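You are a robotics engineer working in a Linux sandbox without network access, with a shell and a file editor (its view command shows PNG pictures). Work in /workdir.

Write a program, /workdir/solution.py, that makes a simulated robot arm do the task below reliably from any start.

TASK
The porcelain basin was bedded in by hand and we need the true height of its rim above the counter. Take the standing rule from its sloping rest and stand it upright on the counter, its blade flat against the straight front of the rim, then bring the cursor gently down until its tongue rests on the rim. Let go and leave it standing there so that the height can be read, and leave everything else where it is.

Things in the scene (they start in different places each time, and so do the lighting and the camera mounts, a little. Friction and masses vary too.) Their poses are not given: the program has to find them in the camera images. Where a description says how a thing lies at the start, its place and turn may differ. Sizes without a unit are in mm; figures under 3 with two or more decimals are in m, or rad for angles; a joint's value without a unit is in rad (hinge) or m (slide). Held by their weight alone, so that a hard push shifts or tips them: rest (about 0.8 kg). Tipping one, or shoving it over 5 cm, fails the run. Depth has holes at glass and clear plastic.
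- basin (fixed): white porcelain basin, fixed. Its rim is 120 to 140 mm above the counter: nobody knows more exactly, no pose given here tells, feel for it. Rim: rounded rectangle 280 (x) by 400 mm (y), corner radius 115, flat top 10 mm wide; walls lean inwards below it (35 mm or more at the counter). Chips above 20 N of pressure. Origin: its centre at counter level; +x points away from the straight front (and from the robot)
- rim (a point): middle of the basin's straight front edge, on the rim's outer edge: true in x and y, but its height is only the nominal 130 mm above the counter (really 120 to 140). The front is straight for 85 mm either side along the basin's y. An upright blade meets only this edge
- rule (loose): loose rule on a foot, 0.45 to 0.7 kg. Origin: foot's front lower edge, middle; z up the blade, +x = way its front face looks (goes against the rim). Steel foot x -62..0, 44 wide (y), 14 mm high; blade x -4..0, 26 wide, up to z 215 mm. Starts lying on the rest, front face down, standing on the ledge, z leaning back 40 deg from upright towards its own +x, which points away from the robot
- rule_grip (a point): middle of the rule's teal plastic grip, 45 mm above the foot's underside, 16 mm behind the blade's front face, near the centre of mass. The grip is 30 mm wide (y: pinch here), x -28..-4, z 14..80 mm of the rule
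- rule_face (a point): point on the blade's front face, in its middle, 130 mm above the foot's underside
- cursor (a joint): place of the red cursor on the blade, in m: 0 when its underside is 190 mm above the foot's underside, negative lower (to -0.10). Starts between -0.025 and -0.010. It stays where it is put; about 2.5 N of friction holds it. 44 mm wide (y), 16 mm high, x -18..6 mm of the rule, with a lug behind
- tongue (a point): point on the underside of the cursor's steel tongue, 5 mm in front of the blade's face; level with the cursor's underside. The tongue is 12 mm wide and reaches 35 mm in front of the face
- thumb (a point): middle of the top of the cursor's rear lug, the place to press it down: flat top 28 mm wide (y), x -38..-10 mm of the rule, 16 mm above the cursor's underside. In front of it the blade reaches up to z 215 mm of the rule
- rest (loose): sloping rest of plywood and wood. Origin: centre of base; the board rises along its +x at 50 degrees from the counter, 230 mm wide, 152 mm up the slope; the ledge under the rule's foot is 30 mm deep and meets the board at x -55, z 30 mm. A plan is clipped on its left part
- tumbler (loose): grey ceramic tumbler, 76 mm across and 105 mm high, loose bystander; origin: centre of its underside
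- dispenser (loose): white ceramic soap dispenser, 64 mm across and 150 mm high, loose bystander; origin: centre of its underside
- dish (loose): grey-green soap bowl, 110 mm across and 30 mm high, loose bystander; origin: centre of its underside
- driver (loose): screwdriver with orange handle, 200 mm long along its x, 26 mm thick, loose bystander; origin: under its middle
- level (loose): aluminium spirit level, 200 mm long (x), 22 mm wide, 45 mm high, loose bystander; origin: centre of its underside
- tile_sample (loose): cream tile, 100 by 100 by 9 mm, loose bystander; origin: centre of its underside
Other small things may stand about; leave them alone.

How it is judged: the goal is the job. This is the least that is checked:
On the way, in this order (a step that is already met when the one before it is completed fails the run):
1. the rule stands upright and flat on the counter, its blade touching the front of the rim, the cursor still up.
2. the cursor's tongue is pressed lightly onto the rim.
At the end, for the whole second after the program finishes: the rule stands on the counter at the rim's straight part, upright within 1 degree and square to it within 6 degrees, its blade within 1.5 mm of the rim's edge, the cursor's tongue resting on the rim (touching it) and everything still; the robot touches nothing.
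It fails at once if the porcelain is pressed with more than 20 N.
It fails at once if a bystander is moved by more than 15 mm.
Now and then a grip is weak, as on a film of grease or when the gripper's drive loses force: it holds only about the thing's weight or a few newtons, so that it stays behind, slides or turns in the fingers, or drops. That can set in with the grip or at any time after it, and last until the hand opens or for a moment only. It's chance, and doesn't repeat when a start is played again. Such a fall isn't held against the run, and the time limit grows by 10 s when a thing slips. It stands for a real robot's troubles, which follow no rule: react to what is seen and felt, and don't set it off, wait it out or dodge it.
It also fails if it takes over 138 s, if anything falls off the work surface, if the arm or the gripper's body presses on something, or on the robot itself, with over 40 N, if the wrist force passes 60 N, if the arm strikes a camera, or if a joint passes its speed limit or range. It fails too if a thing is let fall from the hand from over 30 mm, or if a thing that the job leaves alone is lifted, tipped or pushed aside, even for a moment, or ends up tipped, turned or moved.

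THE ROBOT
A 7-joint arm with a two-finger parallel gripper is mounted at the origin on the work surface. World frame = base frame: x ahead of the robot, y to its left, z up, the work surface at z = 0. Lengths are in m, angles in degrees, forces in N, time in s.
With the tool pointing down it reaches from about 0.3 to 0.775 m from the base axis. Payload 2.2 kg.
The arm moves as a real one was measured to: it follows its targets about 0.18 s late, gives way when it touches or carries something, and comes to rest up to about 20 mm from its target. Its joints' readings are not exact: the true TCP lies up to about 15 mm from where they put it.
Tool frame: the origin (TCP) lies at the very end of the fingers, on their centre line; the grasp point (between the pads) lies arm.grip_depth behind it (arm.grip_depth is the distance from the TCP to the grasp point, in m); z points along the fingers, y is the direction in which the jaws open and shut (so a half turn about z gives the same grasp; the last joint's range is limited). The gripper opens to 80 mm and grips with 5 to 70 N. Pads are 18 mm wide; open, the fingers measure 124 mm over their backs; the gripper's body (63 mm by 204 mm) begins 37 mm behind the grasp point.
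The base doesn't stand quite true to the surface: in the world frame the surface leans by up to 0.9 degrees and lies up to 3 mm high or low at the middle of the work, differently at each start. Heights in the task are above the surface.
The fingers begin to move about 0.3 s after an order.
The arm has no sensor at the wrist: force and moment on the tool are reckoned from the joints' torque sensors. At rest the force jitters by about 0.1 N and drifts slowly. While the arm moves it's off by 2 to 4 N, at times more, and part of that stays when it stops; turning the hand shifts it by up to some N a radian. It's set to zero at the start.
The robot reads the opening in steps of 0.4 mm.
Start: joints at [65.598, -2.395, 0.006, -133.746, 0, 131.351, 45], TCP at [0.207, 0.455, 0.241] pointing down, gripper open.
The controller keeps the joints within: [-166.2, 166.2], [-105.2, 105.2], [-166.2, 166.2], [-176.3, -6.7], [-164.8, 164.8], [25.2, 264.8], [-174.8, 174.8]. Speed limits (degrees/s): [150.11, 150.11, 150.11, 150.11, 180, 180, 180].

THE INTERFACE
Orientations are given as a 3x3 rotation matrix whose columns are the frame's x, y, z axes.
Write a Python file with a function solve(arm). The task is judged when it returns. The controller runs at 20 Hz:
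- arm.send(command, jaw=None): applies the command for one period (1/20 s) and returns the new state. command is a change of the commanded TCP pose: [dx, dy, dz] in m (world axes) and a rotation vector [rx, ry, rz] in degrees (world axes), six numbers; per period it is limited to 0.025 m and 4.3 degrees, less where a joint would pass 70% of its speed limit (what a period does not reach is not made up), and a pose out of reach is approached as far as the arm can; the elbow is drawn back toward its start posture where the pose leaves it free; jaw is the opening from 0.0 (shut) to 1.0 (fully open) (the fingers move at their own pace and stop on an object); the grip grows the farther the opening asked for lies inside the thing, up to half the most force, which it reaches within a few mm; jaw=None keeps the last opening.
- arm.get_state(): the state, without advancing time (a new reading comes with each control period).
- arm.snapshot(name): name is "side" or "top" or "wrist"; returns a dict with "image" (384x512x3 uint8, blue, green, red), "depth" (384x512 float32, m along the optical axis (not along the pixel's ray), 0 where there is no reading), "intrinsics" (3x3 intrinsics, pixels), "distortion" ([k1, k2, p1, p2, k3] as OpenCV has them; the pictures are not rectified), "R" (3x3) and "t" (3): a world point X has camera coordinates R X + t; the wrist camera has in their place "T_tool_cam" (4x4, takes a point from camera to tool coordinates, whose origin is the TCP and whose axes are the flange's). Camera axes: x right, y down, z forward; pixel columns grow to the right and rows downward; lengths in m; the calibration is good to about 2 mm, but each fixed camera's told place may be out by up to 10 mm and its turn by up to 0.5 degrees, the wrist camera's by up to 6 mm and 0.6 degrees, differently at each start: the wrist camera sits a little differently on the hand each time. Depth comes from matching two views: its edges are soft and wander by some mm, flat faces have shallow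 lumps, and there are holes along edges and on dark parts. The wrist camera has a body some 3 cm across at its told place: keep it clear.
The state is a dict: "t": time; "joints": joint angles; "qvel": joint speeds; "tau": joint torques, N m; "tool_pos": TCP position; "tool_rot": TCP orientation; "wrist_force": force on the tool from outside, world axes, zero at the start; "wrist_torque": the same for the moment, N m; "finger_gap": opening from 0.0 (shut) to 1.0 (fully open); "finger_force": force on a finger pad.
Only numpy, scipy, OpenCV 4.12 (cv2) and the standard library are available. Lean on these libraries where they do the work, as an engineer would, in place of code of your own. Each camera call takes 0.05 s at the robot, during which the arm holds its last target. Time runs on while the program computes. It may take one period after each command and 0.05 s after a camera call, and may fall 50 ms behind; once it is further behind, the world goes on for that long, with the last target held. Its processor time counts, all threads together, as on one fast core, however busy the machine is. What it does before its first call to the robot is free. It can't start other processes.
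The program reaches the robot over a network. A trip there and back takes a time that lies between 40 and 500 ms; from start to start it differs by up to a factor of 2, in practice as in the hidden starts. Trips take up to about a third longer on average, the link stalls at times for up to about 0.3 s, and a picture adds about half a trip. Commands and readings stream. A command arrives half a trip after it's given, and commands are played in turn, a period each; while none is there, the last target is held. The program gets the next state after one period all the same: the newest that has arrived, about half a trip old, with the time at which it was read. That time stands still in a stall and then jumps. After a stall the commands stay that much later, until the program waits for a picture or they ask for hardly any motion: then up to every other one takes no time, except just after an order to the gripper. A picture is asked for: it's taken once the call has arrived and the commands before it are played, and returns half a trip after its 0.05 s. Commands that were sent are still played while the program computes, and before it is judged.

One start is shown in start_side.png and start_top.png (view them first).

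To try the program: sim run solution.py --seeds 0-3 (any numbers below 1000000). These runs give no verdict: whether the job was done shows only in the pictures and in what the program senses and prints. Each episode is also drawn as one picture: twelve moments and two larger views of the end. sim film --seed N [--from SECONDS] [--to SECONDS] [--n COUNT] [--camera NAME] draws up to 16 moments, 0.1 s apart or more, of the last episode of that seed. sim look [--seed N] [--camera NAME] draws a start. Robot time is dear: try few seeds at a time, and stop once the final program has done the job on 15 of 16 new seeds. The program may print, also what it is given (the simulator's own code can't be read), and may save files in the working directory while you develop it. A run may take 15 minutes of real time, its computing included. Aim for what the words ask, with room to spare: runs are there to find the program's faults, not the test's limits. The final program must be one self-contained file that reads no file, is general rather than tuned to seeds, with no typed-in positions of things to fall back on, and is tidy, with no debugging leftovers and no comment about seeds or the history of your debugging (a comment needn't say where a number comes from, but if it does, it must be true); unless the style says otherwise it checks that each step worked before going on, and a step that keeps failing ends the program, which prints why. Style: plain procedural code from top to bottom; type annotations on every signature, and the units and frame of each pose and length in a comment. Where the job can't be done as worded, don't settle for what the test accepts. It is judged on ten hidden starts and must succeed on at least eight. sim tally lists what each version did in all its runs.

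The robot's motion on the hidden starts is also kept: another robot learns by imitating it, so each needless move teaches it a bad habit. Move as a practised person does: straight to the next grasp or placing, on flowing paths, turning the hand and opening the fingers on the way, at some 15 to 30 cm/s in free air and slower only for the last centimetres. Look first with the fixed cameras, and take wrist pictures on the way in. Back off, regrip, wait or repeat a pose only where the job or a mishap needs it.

View /workdir/start_side.png

View /workdir/start_top.png

```bash
cd /workdir; ls -la; sim --help; sim run --help; sim look --help; sim film --help; python3 -V; nproc
```

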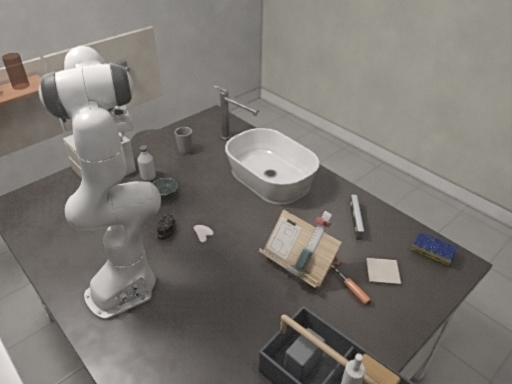

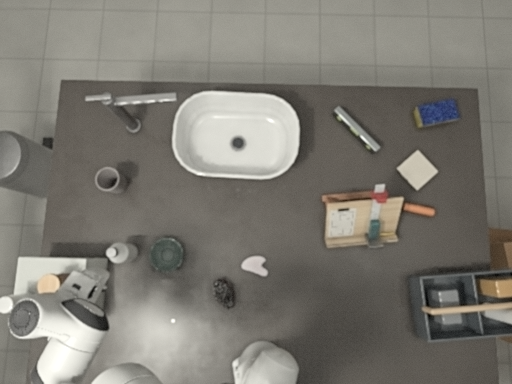

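```text
total 500
drwxr-xr-x  3 agent agent   4096 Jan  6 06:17 .
drwxr-xr-x 23 root  root    4096 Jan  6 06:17 ..
drwxr-xr-x  2 agent agent   4096 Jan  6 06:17 pics
-rw-r--r--  1 agent agent 246521 Jan  1  1970 start_side.png
-rw-r--r--  1 agent agent 249528 Jan  1  1970 start_top.png
usage: sim [-h] {run,look,film,tally} ...

positional arguments:
  {run,look,film,tally}

options:
  -h, --help            show this help message and exit
usage: sim run [-h] [--seeds SEEDS] [--film] program

positional arguments:
  program

options:
  -h, --help     show this help message and exit
  --seeds SEEDS
  --film
usage: sim look [-h] [--seed SEED] [--camera CAMERA]

options:
  -h, --help       show this help message and exit
  --seed SEED
  --camera CAMERA
usage: sim film [-h] [--seed SEED] [--from START] [--to STOP] [--n N]
                [--camera CAMERA]

options:
  -h, --help       show this help message and exit
  --seed SEED
  --from START
  --to STOP
  --n N
  --camera CAMERA
Python 3.13.15
4
```

```bash
cd /workdir; sim tally; sim look --seed 1; sim look --seed 2 --camera top; sim look --seed 3 --camera wrist; ls pics; python3 -c "import matplotlib; print(matplotlib.__version__)"; python3 -m pip list 2>/dev/null
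```

```text
no runs yet
picture: /workdir/pics/look_1.png
picture: /workdir/pics/look_2.png
picture: /workdir/pics/look_3.png
look_1.png
look_2.png
look_3.png
Traceback (most recent call last):
  File "<string>", line 1, in <module>
    import matplotlib; print(matplotlib.__version__)
    ^^^^^^^^^^^^^^^^^
ModuleNotFoundError: No module named 'matplotlib'
```

View /workdir/pics/look_1.png

View /workdir/pics/look_2.png

View /workdir/pics/look_3.png

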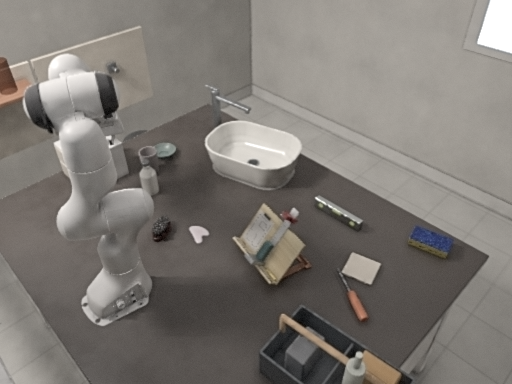

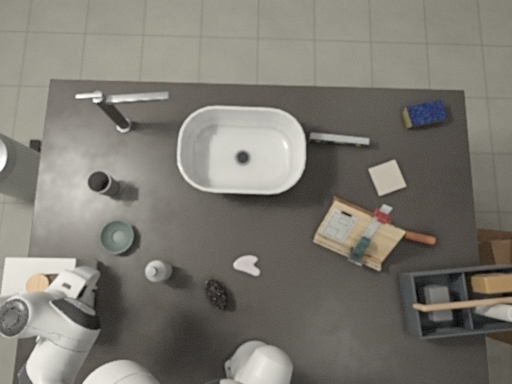

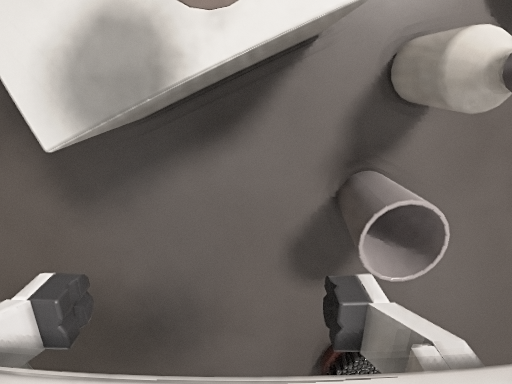

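```bash
cd /workdir; mkdir -p data; cat > probe0.py <<'E'
import pickle, time, numpy as np, os
def solve(arm):
    s=arm.get_state(); print(s); print(arm.grip_depth, [a for a in dir(arm) if not a.startswith('_')])
    d={'s':s}
    for n in ('top','side','wrist'):
        d[n]=arm.snapshot(n); print(n, arm.get_state()['t'])
    k=len(os.listdir('data'))
    pickle.dump(d,open(f'data/p0_{k}.pkl','wb'))
    for n in ('top','side','wrist'):
        print(n,{k:v for k,v in d[n].items() if k not in('image','depth')})
E
sim run probe0.py --seeds 0-5 | head -120; ls data pics
```

```text
seed 0: ran (3.32 s)
  peaks (forces smoothed over 0.04 s; joint_speed as a share of its limit): {'wrist_N': 0.05, 'joint_speed': 0.0}
  printed:
    {'t': 0.0, 'joints': array([ 6.55971892e+01, -2.14087805e+00,  7.17457336e-03, -1.33767892e+02,
           -7.73245518e-06,  1.31344534e+02,  4.50015316e+01]), 'qvel': array([-0.06365085, -0.02293589, -0.04595028, -0.00159543,  0.03082044,
            0.08954904,  0.01005196]), 'tau': array([-1.13126013e-01, -2.77257833e+01, -1.29551906e-01,  2.10726627e+01,
            4.64741488e-01,  2.37732266e+00,  1.39583823e-02]), 'tool_pos': array([0.20626734, 0.4548047 , 0.23881465]), 'tool_rot': array([[ 4.13055465e-01,  9.10703604e-01, -2.03199273e-03],
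           [ 9.10692525e-01, -4.13060464e-01, -4.49197969e-03],
           [-4.93019795e-03,  4.91617006e-06, -9.99987846e-01]]), 'wrist_force': array([0., 0., 0.]), 'wrist_torque': array([-0.00439479, -0.00284271, -0.00661046]), 'finger_force': 0.0, 'finger_gap': 0.9981118012422361}
    0.0088 ['PlanningError', 'get_state', 'grip_depth', 'send', 'snapshot']
    top 0.4833
    side 1.1917
    wrist 1.775
    top {'intrinsics': array([[381.08483913,   0.        , 262.02323351],
           [  0.        , 381.08483913, 191.98902948],
           [  0.        ,   0.        ,   1.        ]]), 'distortion': array([-0.00431991,  0.        ,  0.        ,  0.        ,  0.        ]), 'R': array([[-0.01014306, -0.9999249 , -0.00687864],
           [-0.98399382,  0.01120492, -0.17784999],
           [ 0.17791371,  0.00496459, -0.98403357]]), 't': array([-0.00802687,  0.54975307,  1.1821357 ])}
    side {'intrinsics': array([[441.66914876,   0.        , 247.12403386],
           [  0.        , 441.66914876, 180.68184998],
           [  0.        ,   0.        ,   1.        ]]), 'distortion': array([-0.01711434,  0.        ,  0.        ,  0.        ,  0.        ]), 'R': array([[ 0.73936179, -0.67330398, -0.0024266 ],
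           [-0.4198977 , -0.45827054, -0.7833735 ],
           [ 0.52633646,  0.58021536, -0.62154652]]), 't': array([-0.39866474,  0.31885757,  1.41840525])}
    wrist {'intrinsics': array([[313.70157595,   0.        , 253.41654436],
           [  0.        , 313.70157595, 190.2553116 ],
           [  0.        ,   0.        ,   1.        ]]), 'distortion': array([-0.07576965,  0.        ,  0.        ,  0.        ,  0.        ]), 'T_tool_cam': array([[ 4.18933191e-04, -9.51473956e-01, -3.07728995e-01,
             6.58984363e-02],
           [ 9.99999908e-01,  3.70457898e-04,  2.15943611e-04,
             1.55955775e-02],
           [-9.14640851e-05, -3.07729058e-01,  9.51474024e-01,
            -9.30265865e-02],
           [ 0.00000000e+00,  0.00000000e+00,  0.00000000e+00,
             1.00000000e+00]])}
seed 1: ran (3.28 s)
  peaks (forces smoothed over 0.04 s; joint_speed as a share of its limit): {'wrist_N': 0.06, 'joint_speed': 0.0}
  printed:
    {'t': 0.0, 'joints': array([ 6.55981078e+01, -2.14004080e+00,  5.90983361e-03, -1.33768667e+02,
            2.49675166e-04,  1.31347231e+02,  4.49997194e+01]), 'qvel': array([-0.05331772,  0.03058536,  0.05950557,  0.08154289,  0.04359819,
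            0.05879594,  0.02644777]), 'tau': array([-3.23605318e-01, -2.74119725e+01, -3.37098110e-01,  2.12345364e+01,
            4.86067581e-01,  2.40735557e+00,  1.33885552e-02]), 'tool_pos': array([0.20627097, 0.45480676, 0.23880564]), 'tool_rot': array([[ 4.13034887e-01,  9.10712946e-01, -2.02802034e-03],
           [ 9.10701961e-01, -4.13039866e-01, -4.47298346e-03],
           [-4.91125719e-03,  5.76114364e-07, -9.99987940e-01]]), 'wrist_force': array([0., 0., 0.]), 'wrist_torque': array([ 0.00652327, -0.01492494,  0.00441569]), 'finger_force': 0.0, 'finger_gap': 0.9981118012422361}
    0.0088 ['PlanningError', 'get_state', 'grip_depth', 'send', 'snapshot']
    top 0.4667
    side 1.0667
    wrist 1.6833
    top {'intrinsics': array([[381.08483913,   0.        , 262.02323351],
           [  0.        , 381.08483913, 191.98902948],
           [  0.        ,   0.        ,   1.        ]]), 'distortion': array([-0.00431991,  0.        ,  0.        ,  0.        ,  0.        ]), 'R': array([[-0.019782  , -0.99978606, -0.00604195],
           [-0.98444814,  0.0205329 , -0.17447139],
           [ 0.17455813,  0.0024966 , -0.98464371]]), 't': array([0.01773346, 0.54163769, 1.20256946])}
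    side {'intrinsics': array([[441.66914876,   0.        , 247.12403386],
           [  0.        , 441.66914876, 180.68184998],
           [  0.        ,   0.        ,   1.        ]]), 'distortion': array([-0.01711434,  0.        ,  0.        ,  0.        ,  0.        ]), 'R': array([[ 0.72159565, -0.69166312, -0.03003071],
           [-0.46007536, -0.44666901, -0.76734442],
           [ 0.51733005,  0.56752879, -0.64053158]]), 't': array([-0.3826254 ,  0.33979578,  1.42385056])}
    wrist {'intrinsics': array([[313.70157595,   0.        , 253.41654436],
           [  0.        , 313.70157595, 190.2553116 ],
           [  0.        ,   0.        ,   1.        ]]), 'distortion': array([-0.07576965,  0.        ,  0.        ,  0.        ,  0.        ]), 'T_tool_cam': array([[ 4.18933191e-04, -9.51473956e-01, -3.07728995e-01,
             6.58983840e-02],
           [ 9.99999908e-01,  3.70457898e-04,  2.15943611e-04,
             1.56006278e-02],
           [-9.14640851e-05, -3.07729058e-01,  9.51474024e-01,
            -9.30342057e-02],
           [ 0.00000000e+00,  0.00000000e+00,  0.00000000e+00,
             1.00000000e+00]])}
seed 2: ran (2.72 s)
  peaks (forces smoothed over 0.04 s; joint_speed as a share of its limit): {'wrist_N': 0.04, 'joint_speed': 0.0}
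  printed:
    {'t': 0.0, 'joints': array([ 6.55993394e+01, -2.14005556e+00,  6.48812732e-03, -1.33768048e+02,
           -7.43340657e-04,  1.31347631e+02,  4.50003319e+01]), 'qvel': array([ 0.0393423 ,  0.02440532,  0.03660579, -0.03121944,  0.03227186,
            0.00605246, -0.00019554]), 'tau': array([-6.13368423e-02, -2.77922605e+01, -9.23481759e-02,  2.10387917e+01,
            4.67073583e-01,  2.37273075e+00, -2.47061881e-03]), 'tool_pos': array([0.20626081, 0.45481798, 0.23881101]), 'tool_rot': array([[ 4.13005472e-01,  9.10726330e-01, -2.00822891e-03],
           [ 9.10715399e-01, -4.13010354e-01, -4.46213251e-03],
           [-4.89320089e-03,  1.39601481e-05, -9.99988028e-01]]), 'wrist_force': array([0., 0., 0.]), 'wrist_torque': array([ 0.00164286,  0.00857092, -0.00466804]), 'finger_force': 0.0, 'finger_gap': 0.9981118012422361}
    0.0088 ['PlanningError', 'get_state', 'grip_depth', 'send', 'snapshot']
    top 0.3
    side 0.8
    wrist 1.275
    top {'intrinsics': array([[381.08483913,   0.        , 262.02323351],
           [  0.        , 381.08483913, 191.98902948],
           [  0.        ,   0.        ,   1.        ]]), 'distortion': array([-0.00431991,  0.        ,  0.        ,  0.        ,  0.        ]), 'R': array([[ 0.01367821, -0.99977298,  0.01633709],
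           [-0.98236585, -0.01648338, -0.18624082],
           [ 0.18646783, -0.01350156, -0.98236829]]), 't': array([-0.0211426 ,  0.55308038,  1.20287912])}
    side {'intrinsics': array([[441.66914876,   0.        , 247.12403386],
           [  0.        , 441.66914876, 180.68184998],
           [  0.        ,   0.        ,   1.        ]]), 'distortion': array([-0.01711434,  0.        ,  0.        ,  0.        ,  0.        ]), 'R': array([[ 0.72605367, -0.68762516,  0.00420786],
           [-0.42986521, -0.45864782, -0.77772623],
           [ 0.53671405,  0.56286217, -0.62858906]]), 't': array([-0.40734805,  0.3375751 ,  1.42551077])}
    wrist {'intrinsics': array([[313.70157595,   0.        , 253.41654436],
           [  0.        , 313.70157595, 190.2553116 ],
           [  0.        ,   0.        ,   1.        ]]), 'distortion': array([-0.07576965,  0.        ,  0.        ,  0.        ,  0.        ]), 'T_tool_cam': array([[ 4.18933191e-04, -9.51473956e-01, -3.07728995e-01,
             6.58921525e-02],
           [ 9.99999908e-01,  3.70457898e-04,  2.15943611e-04,
             1.56056909e-02],
           [-9.14640851e-05, -3.07729058e-01,  9.51474024e-01,
            -9.30429217e-02],
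           [ 0.00000000e+00,  0.00000000e+00,  0.00000000e+00,
             1.00000000e+00]])}
seed 3: ran (2.86 s)
  peaks (forces smoothed over 0.04 s; joint_speed as a share of its limit): {'wrist_N': 0.04, 'joint_speed': 0.0}
  printed:
    {'t': 0.0, 'joints': array([ 6.55984654e+01, -2.14015115e+00,  5.58047855e-03, -1.33768109e+02,
            1.47448462e-03,  1.31346443e+02,  4.50006297e+01]), 'qvel': array([ 0.00729169,  0.04102247, -0.00189261,  0.03399056,  0.01865253,
           -0.05069623, -0.000721  ]), 'tau': array([ 3.23863665e-01, -2.77735858e+01,  2.92870675e-01,  2.10293379e+01,
            4.62876648e-01,  2.38171049e+00,  1.67718365e-02]), 'tool_pos': array([0.20626915, 0.45480889, 0.23880959]), 'tool_rot': array([[ 4.13061760e-01,  9.10700723e-01, -2.04368530e-03],
           [ 9.10689762e-01, -4.13066815e-01, -4.46815563e-03],
           [-4.91333114e-03, -1.55390474e-05, -9.99987929e-01]]), 'wrist_force': array([0., 0., 0.]), 'wrist_torque': array([-0.00434152, -0.00603549, -0.00922932]), 'finger_force': 0.0, 'finger_gap': 0.9981118012422361}
    0.0088 ['PlanningError', 'get_state', 'grip_depth', 'send', 'snapshot']
    top 0.375
    side 0.8333
    wrist 1.3833
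    top {'intrinsics': array([[381.08483913,   0.        , 262.02323351],
           [  0.        , 381.08483913, 191.98902948],
           [  0.        ,   0.        ,   1.        ]]), 'distortion': array([-0.00431991,  0.        ,  0.        ,  0.        ,  0.        ]), 'R': array([[ 0.02340538, -0.99969083, -0.008393  ],
           [-0.98569899, -0.02167476, -0.16711586],
           [ 0.16688228,  0.01218438, -0.98590154]]), 't': array([-1.14215265e-03,  5.25585596e-01,  1.21001028e+00])}
    side {'intrinsics': array([[441.66914876,   0.        , 247.12403386],
           [  0.        , 441.66914876, 180.68184998],
           [  0.        ,   0.        ,   1.        ]]), 'distortion': array([-0.01711434,  0.        ,  0.        ,  0.        ,  0.        ]), 'R': array([[ 0.72545873, -0.68791444,  0.02198561],
data:
p0_0.pkl
p0_1.pkl
p0_2.pkl
p0_3.pkl
p0_4.pkl
p0_5.pkl

pics:
look_1.png
look_2.png
look_3.png
```

```bash
cd /workdir; cat > v0.py <<'E'
import pickle, numpy as np, cv2
def cloud(s):
    h,w=s['depth'].shape
    uv=np.stack(np.meshgrid(np.arange(w),np.arange(h)),-1).reshape(-1,1,2).astype(np.float32)
    n=cv2.undistortPoints(uv,s['intrinsics'],s['distortion']).reshape(h,w,2)
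    P=np.dstack([n,np.ones((h,w))])*s['depth'][...,None]
    return P
rows=[]
for k in range(6):
    d=pickle.load(open(f'data/p0_{k}.pkl','rb'))
    s=d['top'];P=(cloud(s)-s['t'])@s['R']
    z=P[...,2]; zi=cv2.applyColorMap(np.clip((z+0.02)/0.2*255,0,255).astype(np.uint8),cv2.COLORMAP_TURBO); zi[s['depth']==0]=0
    rows.append(np.vstack([cv2.resize(a[60:300,140:470],None,fx=2,fy=2,interpolation=cv2.INTER_CUBIC) for a in (s['image'],zi)]))
cv2.imwrite('pics/a.png',np.hstack(rows[:3]));cv2.imwrite('pics/b.png',np.hstack(rows[3:]))
E
python3 v0.py
```

View /workdir/pics/a.png

View /workdir/pics/b.png

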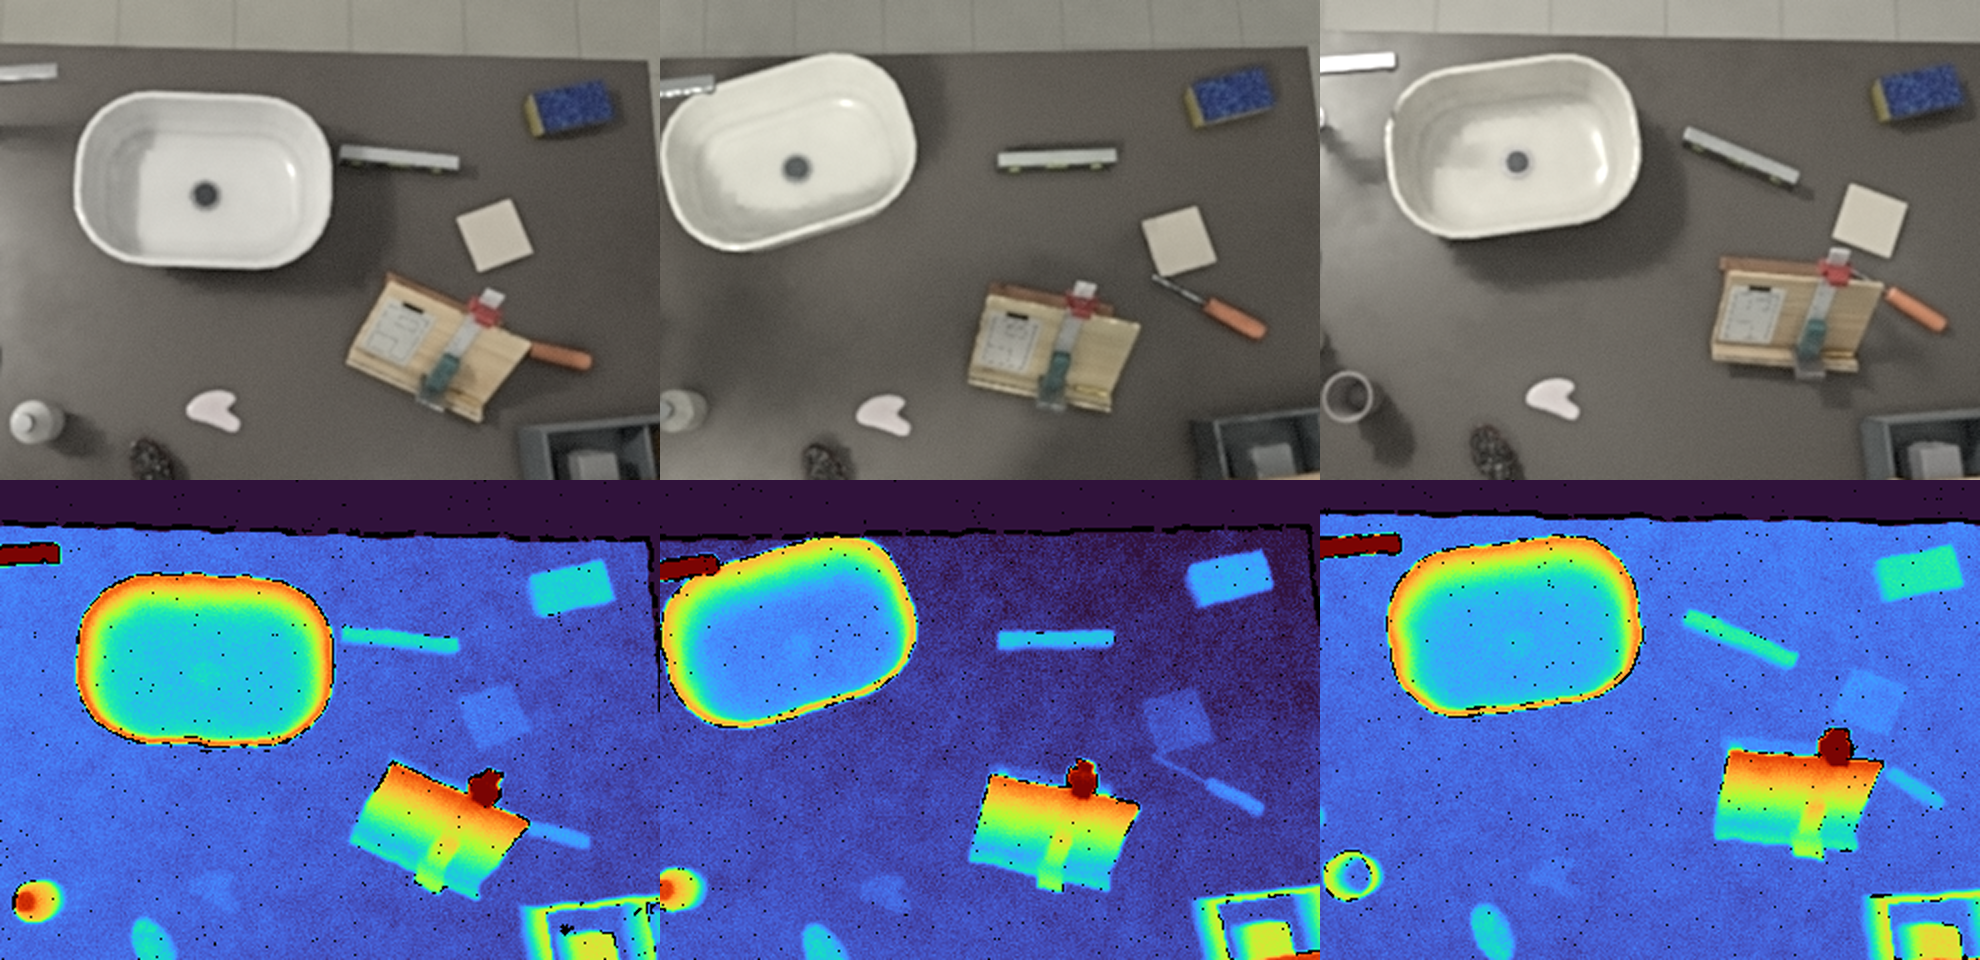

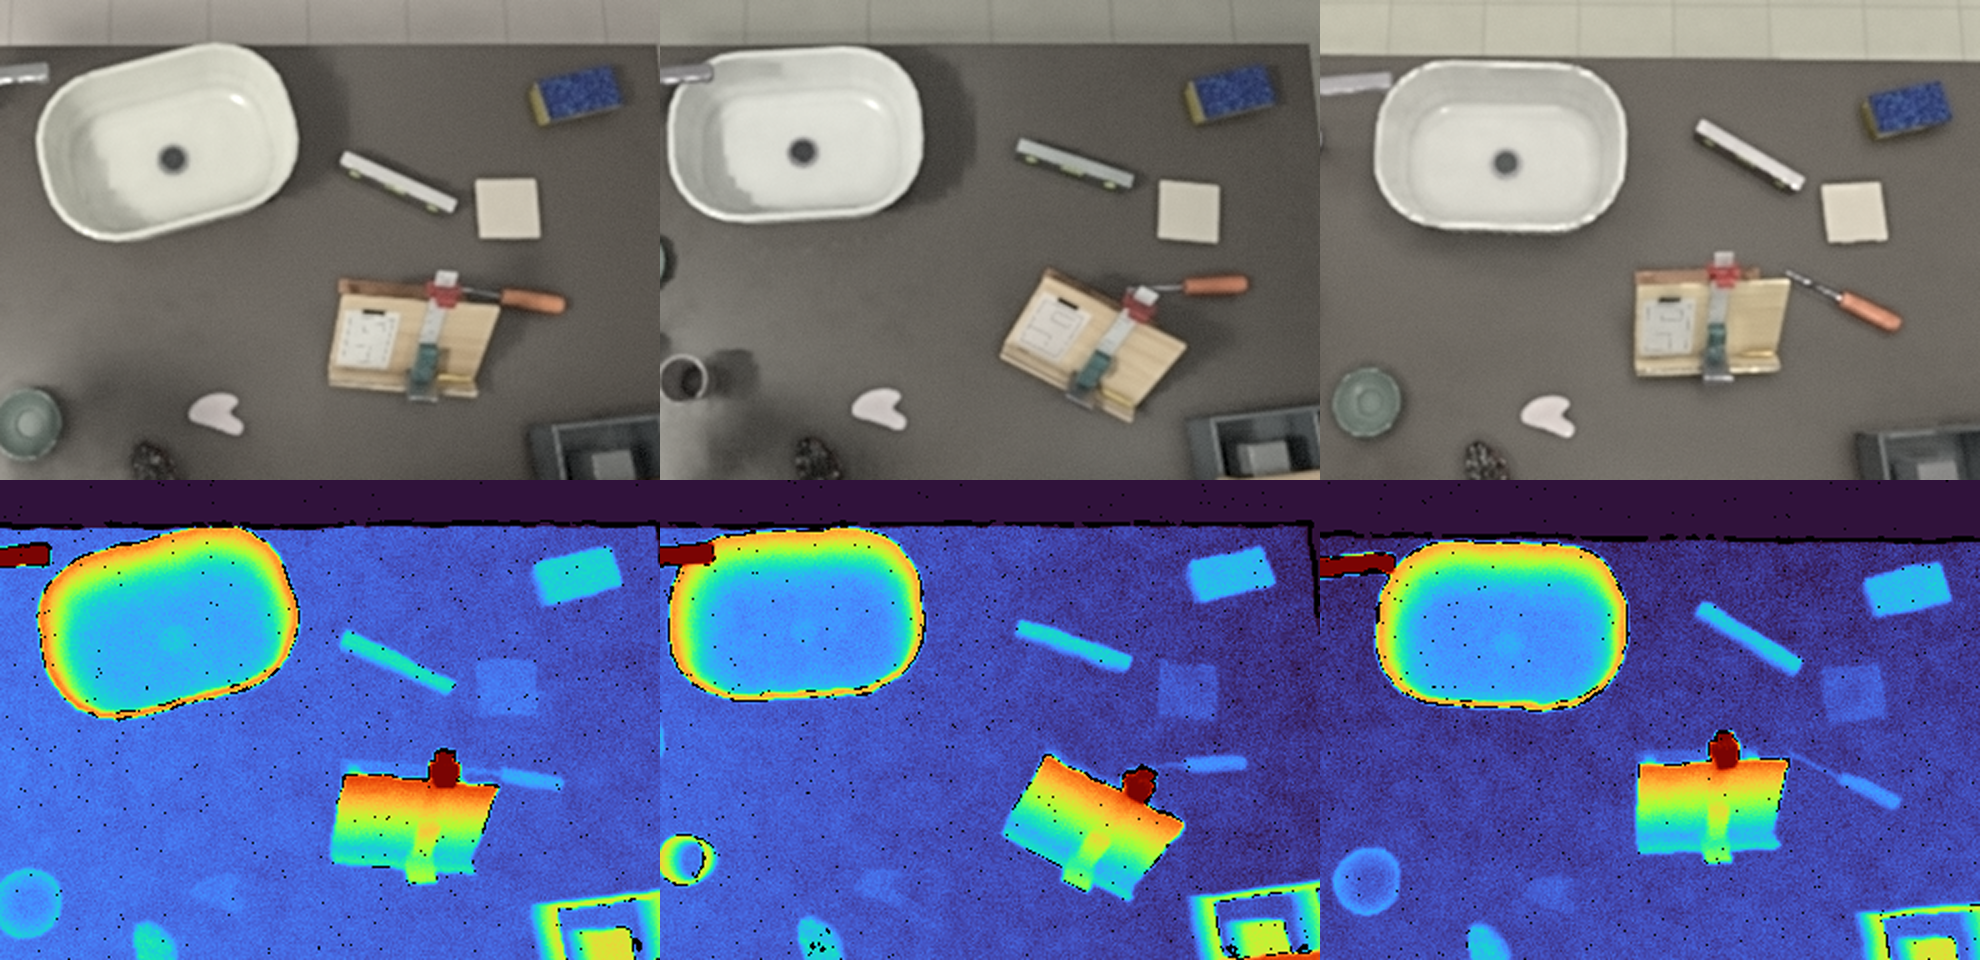

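```bash
cd /workdir; cat > v1.py <<'E'
import pickle, numpy as np, cv2
from v0 import cloud
np.set_printoptions(precision=4,suppress=True)
rows=[];W=[]
for k in range(6):
    d=pickle.load(open(f'data/p0_{k}.pkl','rb'))
    s=d['top'];P=(cloud(s)-s['t'])@s['R']
    m=(s['depth']>0)&(abs(P[...,2])<0.03)&(P[...,0]>0.1)&(P[...,0]<0.85)&(abs(P[...,1])<0.6)
    Q=P[m]
    for th in (0.03,0.01,0.006,0.005):
        A=np.c_[Q[:,:2],np.ones(len(Q))]
        if th==0.03: i=np.ones(len(Q),bool)
        else: i=abs(A@c-Q[:,2])<th
        c=np.linalg.lstsq(A[i],Q[i,2],rcond=None)[0]
    print(k,c,np.std((A@c-Q[:,2])[i]))
    H=P[...,2]-P[...,0]*c[0]-P[...,1]*c[1]-c[2]
    H[s['depth']==0]=0
    n,lab,st,_=cv2.connectedComponentsWithStats((cv2.medianBlur(H.astype(np.float32),3)>0.006).astype(np.uint8))
    for j in range(1,n):
        if st[j,4]>60:
            q=P[(lab==j)&(s['depth']>0)]; print('   ',st[j,4],np.percentile(q[:,0],[1,99]),np.percentile(q[:,1],[1,99]),np.percentile(H[lab==j],98).round(3))
    w=d['wrist']; zi=cv2.applyColorMap(np.clip((w['depth']-0.05)/0.1*255,0,255).astype(np.uint8),cv2.COLORMAP_TURBO); zi[w['depth']==0]=0
    W.append(np.vstack([w['image'][220:],zi[220:]]))
cv2.imwrite('pics/a.png',np.vstack([np.hstack(W[:3]),np.hstack(W[3:])]))
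E
python3 v1.py
```

View /workdir/pics/a.png

```text
0 [0.0062 0.0119 0.0007] 0.0023308729464074337
    1195 [0.7684 0.8515] [0.2758 0.5333] 0.251
    949 [0.7986 0.9047] [-0.6646 -0.5139] 0.045
    9854 [0.5445 0.8108] [-0.1393  0.2472] 0.13
    558 [0.7268 0.7725] [-0.3857 -0.1788] 0.047
    712 [0.5683 0.6676] [-0.4962 -0.3871] 0.015
    683 [0.5366 0.625 ] [0.4631 0.5678] 0.098
    4200 [0.3188 0.5314] [-0.5745 -0.1975] 0.188
    906 [0.3517 0.4601] [0.407  0.5149] 0.029
    9945 [0.0941 0.327 ] [0.3306 0.7088] 0.531
    495 [0.2622 0.3317] [0.2744 0.3403] 0.153
    120 [0.2852 0.3393] [0.006  0.0457] 0.012
    6916 [0.1071 0.3232] [-0.8064 -0.4707] 0.18
    516 [0.181  0.2708] [0.0942 0.1661] 0.044
    2405 [-0.0113  0.1436] [-0.0806  0.0883] 0.659
    1174 [0.0917 0.1588] [0.1607 0.3331] 0.663
1 [-0.0153  0.0069  0.0013] 0.0023401320288831203
    10764 [0.5794 0.873 ] [-0.0036  0.5053] 0.223
    951 [0.7855 0.8854] [-0.6443 -0.4972] 0.045
    606 [0.712  0.7521] [-0.3543 -0.1579] 0.049
    823 [0.4888 0.6326] [-0.5123 -0.4114] 0.015
    796 [0.4482 0.5569] [0.4895 0.5993] 0.029
    4021 [0.3053 0.5038] [-0.3398 -0.1032] 0.188
    254 [0.4186 0.4807] [-0.5875 -0.498 ] 0.029
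    702 [0.3556 0.4334] [0.4401 0.5491] 0.1
    532 [0.279  0.3521] [0.3355 0.4038] 0.151
    6396 [0.0927 0.3078] [-0.7757 -0.4576] 0.159
    216 [0.2772 0.3286] [0.0062 0.0806] 0.012
    9525 [0.0977 0.3122] [0.3381 0.7238] 0.531
    535 [0.1677 0.2553] [0.1052 0.1784] 0.044
    1951 [-0.0271  0.1145] [-0.0655  0.0863] 0.382
    522 [0.0614 0.1466] [0.184  0.3545] 0.641
2 [ 0.0124 -0.0013 -0.0016] 0.002329398917926587
    1213 [0.7578 0.8753] [0.2675 0.5225] 0.25
    9649 [0.5682 0.8476] [-0.096   0.2871] 0.119
    959 [0.7924 0.889 ] [-0.6667 -0.5202] 0.045
    678 [0.6692 0.767 ] [-0.377  -0.1877] 0.05
    746 [0.5664 0.6665] [-0.5596 -0.4469] 0.014
    770 [0.4961 0.6021] [0.4427 0.5488] 0.028
    4405 [0.3545 0.5434] [-0.598  -0.2401] 0.186
    551 [0.3663 0.4332] [0.4064 0.5015] 0.151
    577 [0.2664 0.3404] [0.2982 0.4001] 0.097
    12005 [0.0761 0.3169] [0.1543 0.6984] 0.674
    65 [0.2874 0.3152] [0.0089 0.0601] 0.01
    6198 [0.0976 0.3127] [-0.7823 -0.4775] 0.156
    523 [0.1732 0.2656] [0.0849 0.1568] 0.044
    2953 [-0.0206  0.1386] [-0.0841  0.0902] 0.681
3 [-0.0031  0.01    0.0065] 0.002304145283741024
    9985 [0.5959 0.8842] [-0.0875  0.2986] 0.122
    1368 [0.7669 0.8866] [0.274  0.5844] 0.25
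    994 [0.7938 0.8974] [-0.6624 -0.5149] 0.045
    654 [0.6388 0.7476] [-0.3638 -0.1778] 0.048
    757 [0.6053 0.6976] [-0.5065 -0.4105] 0.014
    621 [0.5074 0.5828] [0.4773 0.563 ] 0.152
    4442 [0.3334 0.5231] [-0.5152 -0.1545] 0.189
    704 [0.3687 0.448 ] [0.4748 0.5833] 0.099
    951 [0.2498 0.3527] [0.2827 0.392 ] 0.029
    9836 [0.108  0.3306] [0.33   0.7116] 0.527
    6705 [0.1016 0.3139] [-0.7847 -0.4684] 0.158
    556 [0.1813 0.2693] [0.0965 0.1666] 0.043
    1930 [-0.0158  0.1272] [-0.075   0.0836] 0.382
    638 [0.1043 0.1617] [0.1767 0.326 ] 0.64
4 [-0.0017  0.0135 -0.001 ] 0.0023127503810656024
    10861 [0.6091 0.8758] [-0.0331  0.4765] 0.222
    926 [0.786  0.8848] [-0.6619 -0.5132] 0.045
    667 [0.6654 0.753 ] [-0.3988 -0.2081] 0.049
    654 [0.5834 0.6772] [-0.5476 -0.4487] 0.014
    832 [0.5014 0.6113] [0.3889 0.495 ] 0.028
    4078 [0.2938 0.5103] [-0.4271 -0.1798] 0.189
    301 [0.4879 0.5183] [-0.5855 -0.452 ] 0.028
    592 [0.366  0.4344] [0.4217 0.5202] 0.151
    588 [0.3218 0.3945] [0.2908 0.3903] 0.098
    122 [0.2948 0.3357] [0.0115 0.0632] 0.012
    6724 [0.0981 0.3082] [-0.7961 -0.469 ] 0.159
    9857 [0.0969 0.3206] [0.3288 0.7066] 0.526
    550 [0.1723 0.2648] [0.0928 0.1634] 0.044
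    2296 [-0.0273  0.1277] [-0.0806  0.0854] 0.388
    858 [-0.0064  0.154 ] [0.1673 0.4875] 0.649
5 [-0.0126 -0.0025 -0.001 ] 0.0023446716741403217
    10608 [0.6004 0.8761] [-0.0797  0.4743] 0.222
    935 [0.7857 0.8833] [-0.6631 -0.5157] 0.046
    662 [0.6808 0.8071] [-0.3924 -0.2203] 0.049
    697 [0.6002 0.6963] [-0.5388 -0.4399] 0.014
    3939 [0.3614 0.5452] [-0.3395 -0.1097] 0.19
    720 [0.4655 0.5547] [0.4619 0.5729] 0.1
    326 [0.4494 0.5402] [-0.5503 -0.3745] 0.028
    554 [0.3499 0.4192] [0.4423 0.5062] 0.15
    888 [0.2701 0.375 ] [0.281  0.3894] 0.029
    9727 [0.084  0.3167] [0.3308 0.7129] 0.53
    134 [0.2895 0.3275] [0.0081 0.0566] 0.012
    6272 [0.0908 0.3004] [-0.7758 -0.4697] 0.158
    518 [0.166  0.2564] [0.0935 0.1624] 0.043
    1909 [-0.0217  0.1155] [-0.0727  0.0784] 0.38
    950 [0.1237 0.1487] [0.1663 0.2709] 0.654
```

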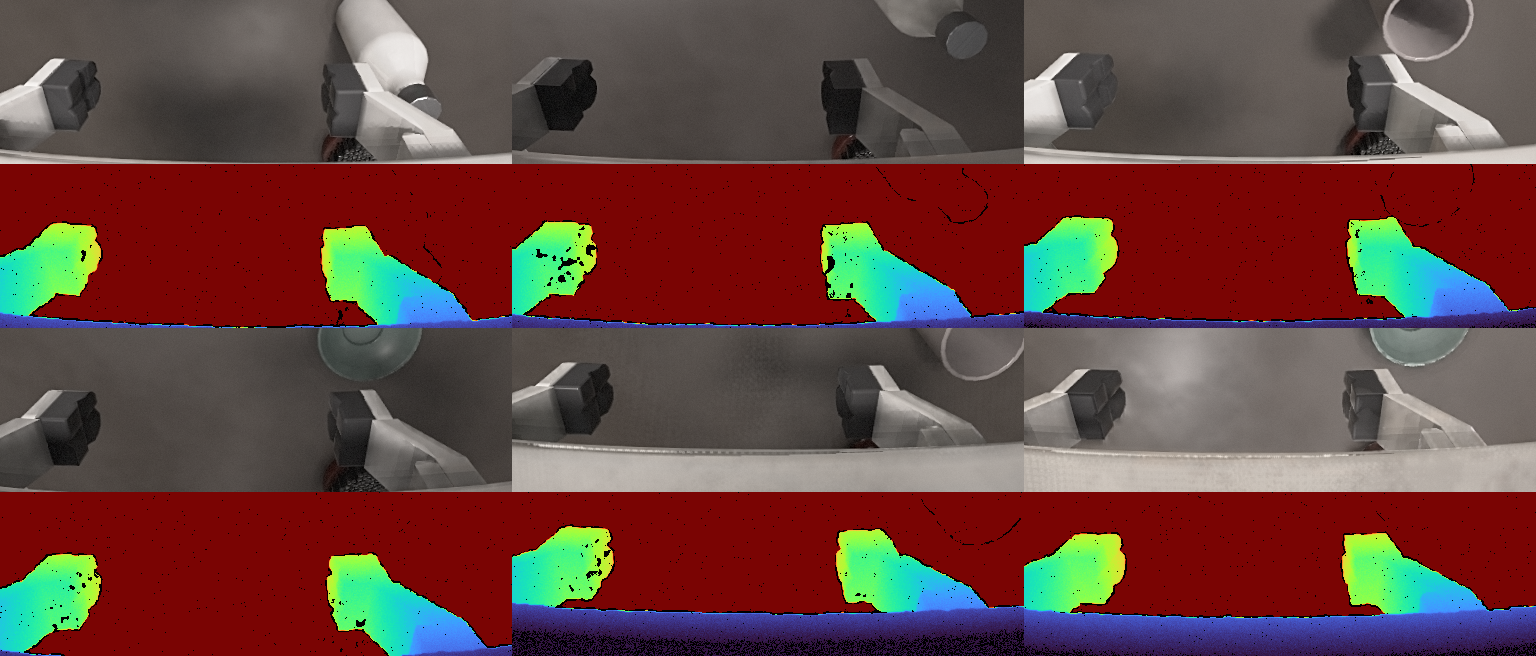

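```bash
cd /workdir; cat > v2.py <<'E'
import pickle, numpy as np, cv2
from v0 import cloud
np.set_printoptions(precision=1,suppress=True)
rows=[]
for k in range(6):
    d=pickle.load(open(f'data/p0_{k}.pkl','rb'))
    w=d['wrist'];T=w['T_tool_cam'];P=(cloud(w)@T[:3,:3].T+T[:3,3])*1000
    m=(w['depth']>0)&(w['depth']<0.135)
    Q=P[m];C=w['image'][m]
    im=np.full((400,1400,3),(60,30,0),np.uint8)
    for (a,b,oa,ob) in ((1,2,400,330),(0,2,1050,330)):
        for g in range(-70,71,10):
            cv2.line(im,(oa+g*5,0),(oa+g*5,400),(90,90,90) if g else (0,200,0),1) if (a==1 or abs(g)<50) else 0
            cv2.line(im,(0,ob+g*5),(1400,ob+g*5),(90,90,90) if g else (0,200,0),1)
    for (a,b,oa,ob) in ((1,2,400,330),(0,2,1050,330)):
        u=(Q[:,a]*5+oa).astype(int);v=(Q[:,b]*5+ob).astype(int);ok=(u>=0)&(u<1400)&(v>=0)&(v<400)
        im[v[ok],u[ok]]=np.clip(C[ok].astype(int)+80,0,255)
    rows.append(im)
    for sg in(-1,1):
        f=Q[(Q[:,1]*sg>25)&(Q[:,2]>-30)]
        tip=np.percentile(f[:,2],99.5); g=f[f[:,2]>tip-14]
        print(k,sg,len(f),'tip',tip.round(1),'x',np.percentile(g[:,0],[2,50,75,90,98]),'y',np.percentile(g[:,1]*sg,[1,10,50,90,99]))
cv2.imwrite('pics/a.png',np.vstack(rows[2:5]))
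E
python3 v2.py
```

View /workdir/pics/a.png

```text
0 -1 6265 tip 9.1 x [-37.5  -5.    1.8   4.1   4.7] y [39.8 40.3 41.7 54.8 74.6]
0 1 5803 tip 9.1 x [-42.3  -5.    1.3   3.9   4.5] y [ 39.6  40.   43.5  58.6 109. ]
1 -1 5162 tip 5.9 x [-29.2   0.8   5.7   6.3   6.7] y [44.3 44.8 46.6 58.7 76.2]
1 1 5344 tip 7.0 x [-40.8   0.2   6.1   6.7   7. ] y [ 34.7  35.1  39.4  54.6 109. ]
2 -1 6123 tip 7.5 x [-37.8  -1.4   4.    5.9   8. ] y [40.  40.5 44.3 65.7 83.4]
2 1 5556 tip 10.6 x [-27.4  -4.1   2.7   4.7   6.4] y [40.2 40.5 48.3 65.1 90.5]
3 -1 7910 tip 61.4 x [ 99.3 104.3 105.7 107.  108.4] y [ 26.3  35.9  70.5  97.3 102.9]
3 1 6226 tip 61.1 x [ 99.7 103.3 104.2 104.7 105.2] y [25.5 29.3 45.1 61.4 67.2]
4 -1 5986 tip 12.4 x [-16.8   3.8   8.9  11.1  12.4] y [38.8 39.3 41.2 63.4 85.1]
4 1 5831 tip 10.3 x [-29.1   4.5  11.7  12.7  13.1] y [ 40.3  40.6  43.6  57.6 112.6]
5 -1 5994 tip 8.1 x [-16.9   4.9   9.3   9.8  10.3] y [40.1 40.5 41.7 52.1 69.9]
5 1 5657 tip 11.7 x [-26.7   5.3   9.8  10.2  10.6] y [38.9 39.1 42.  54.6 86.8]
```

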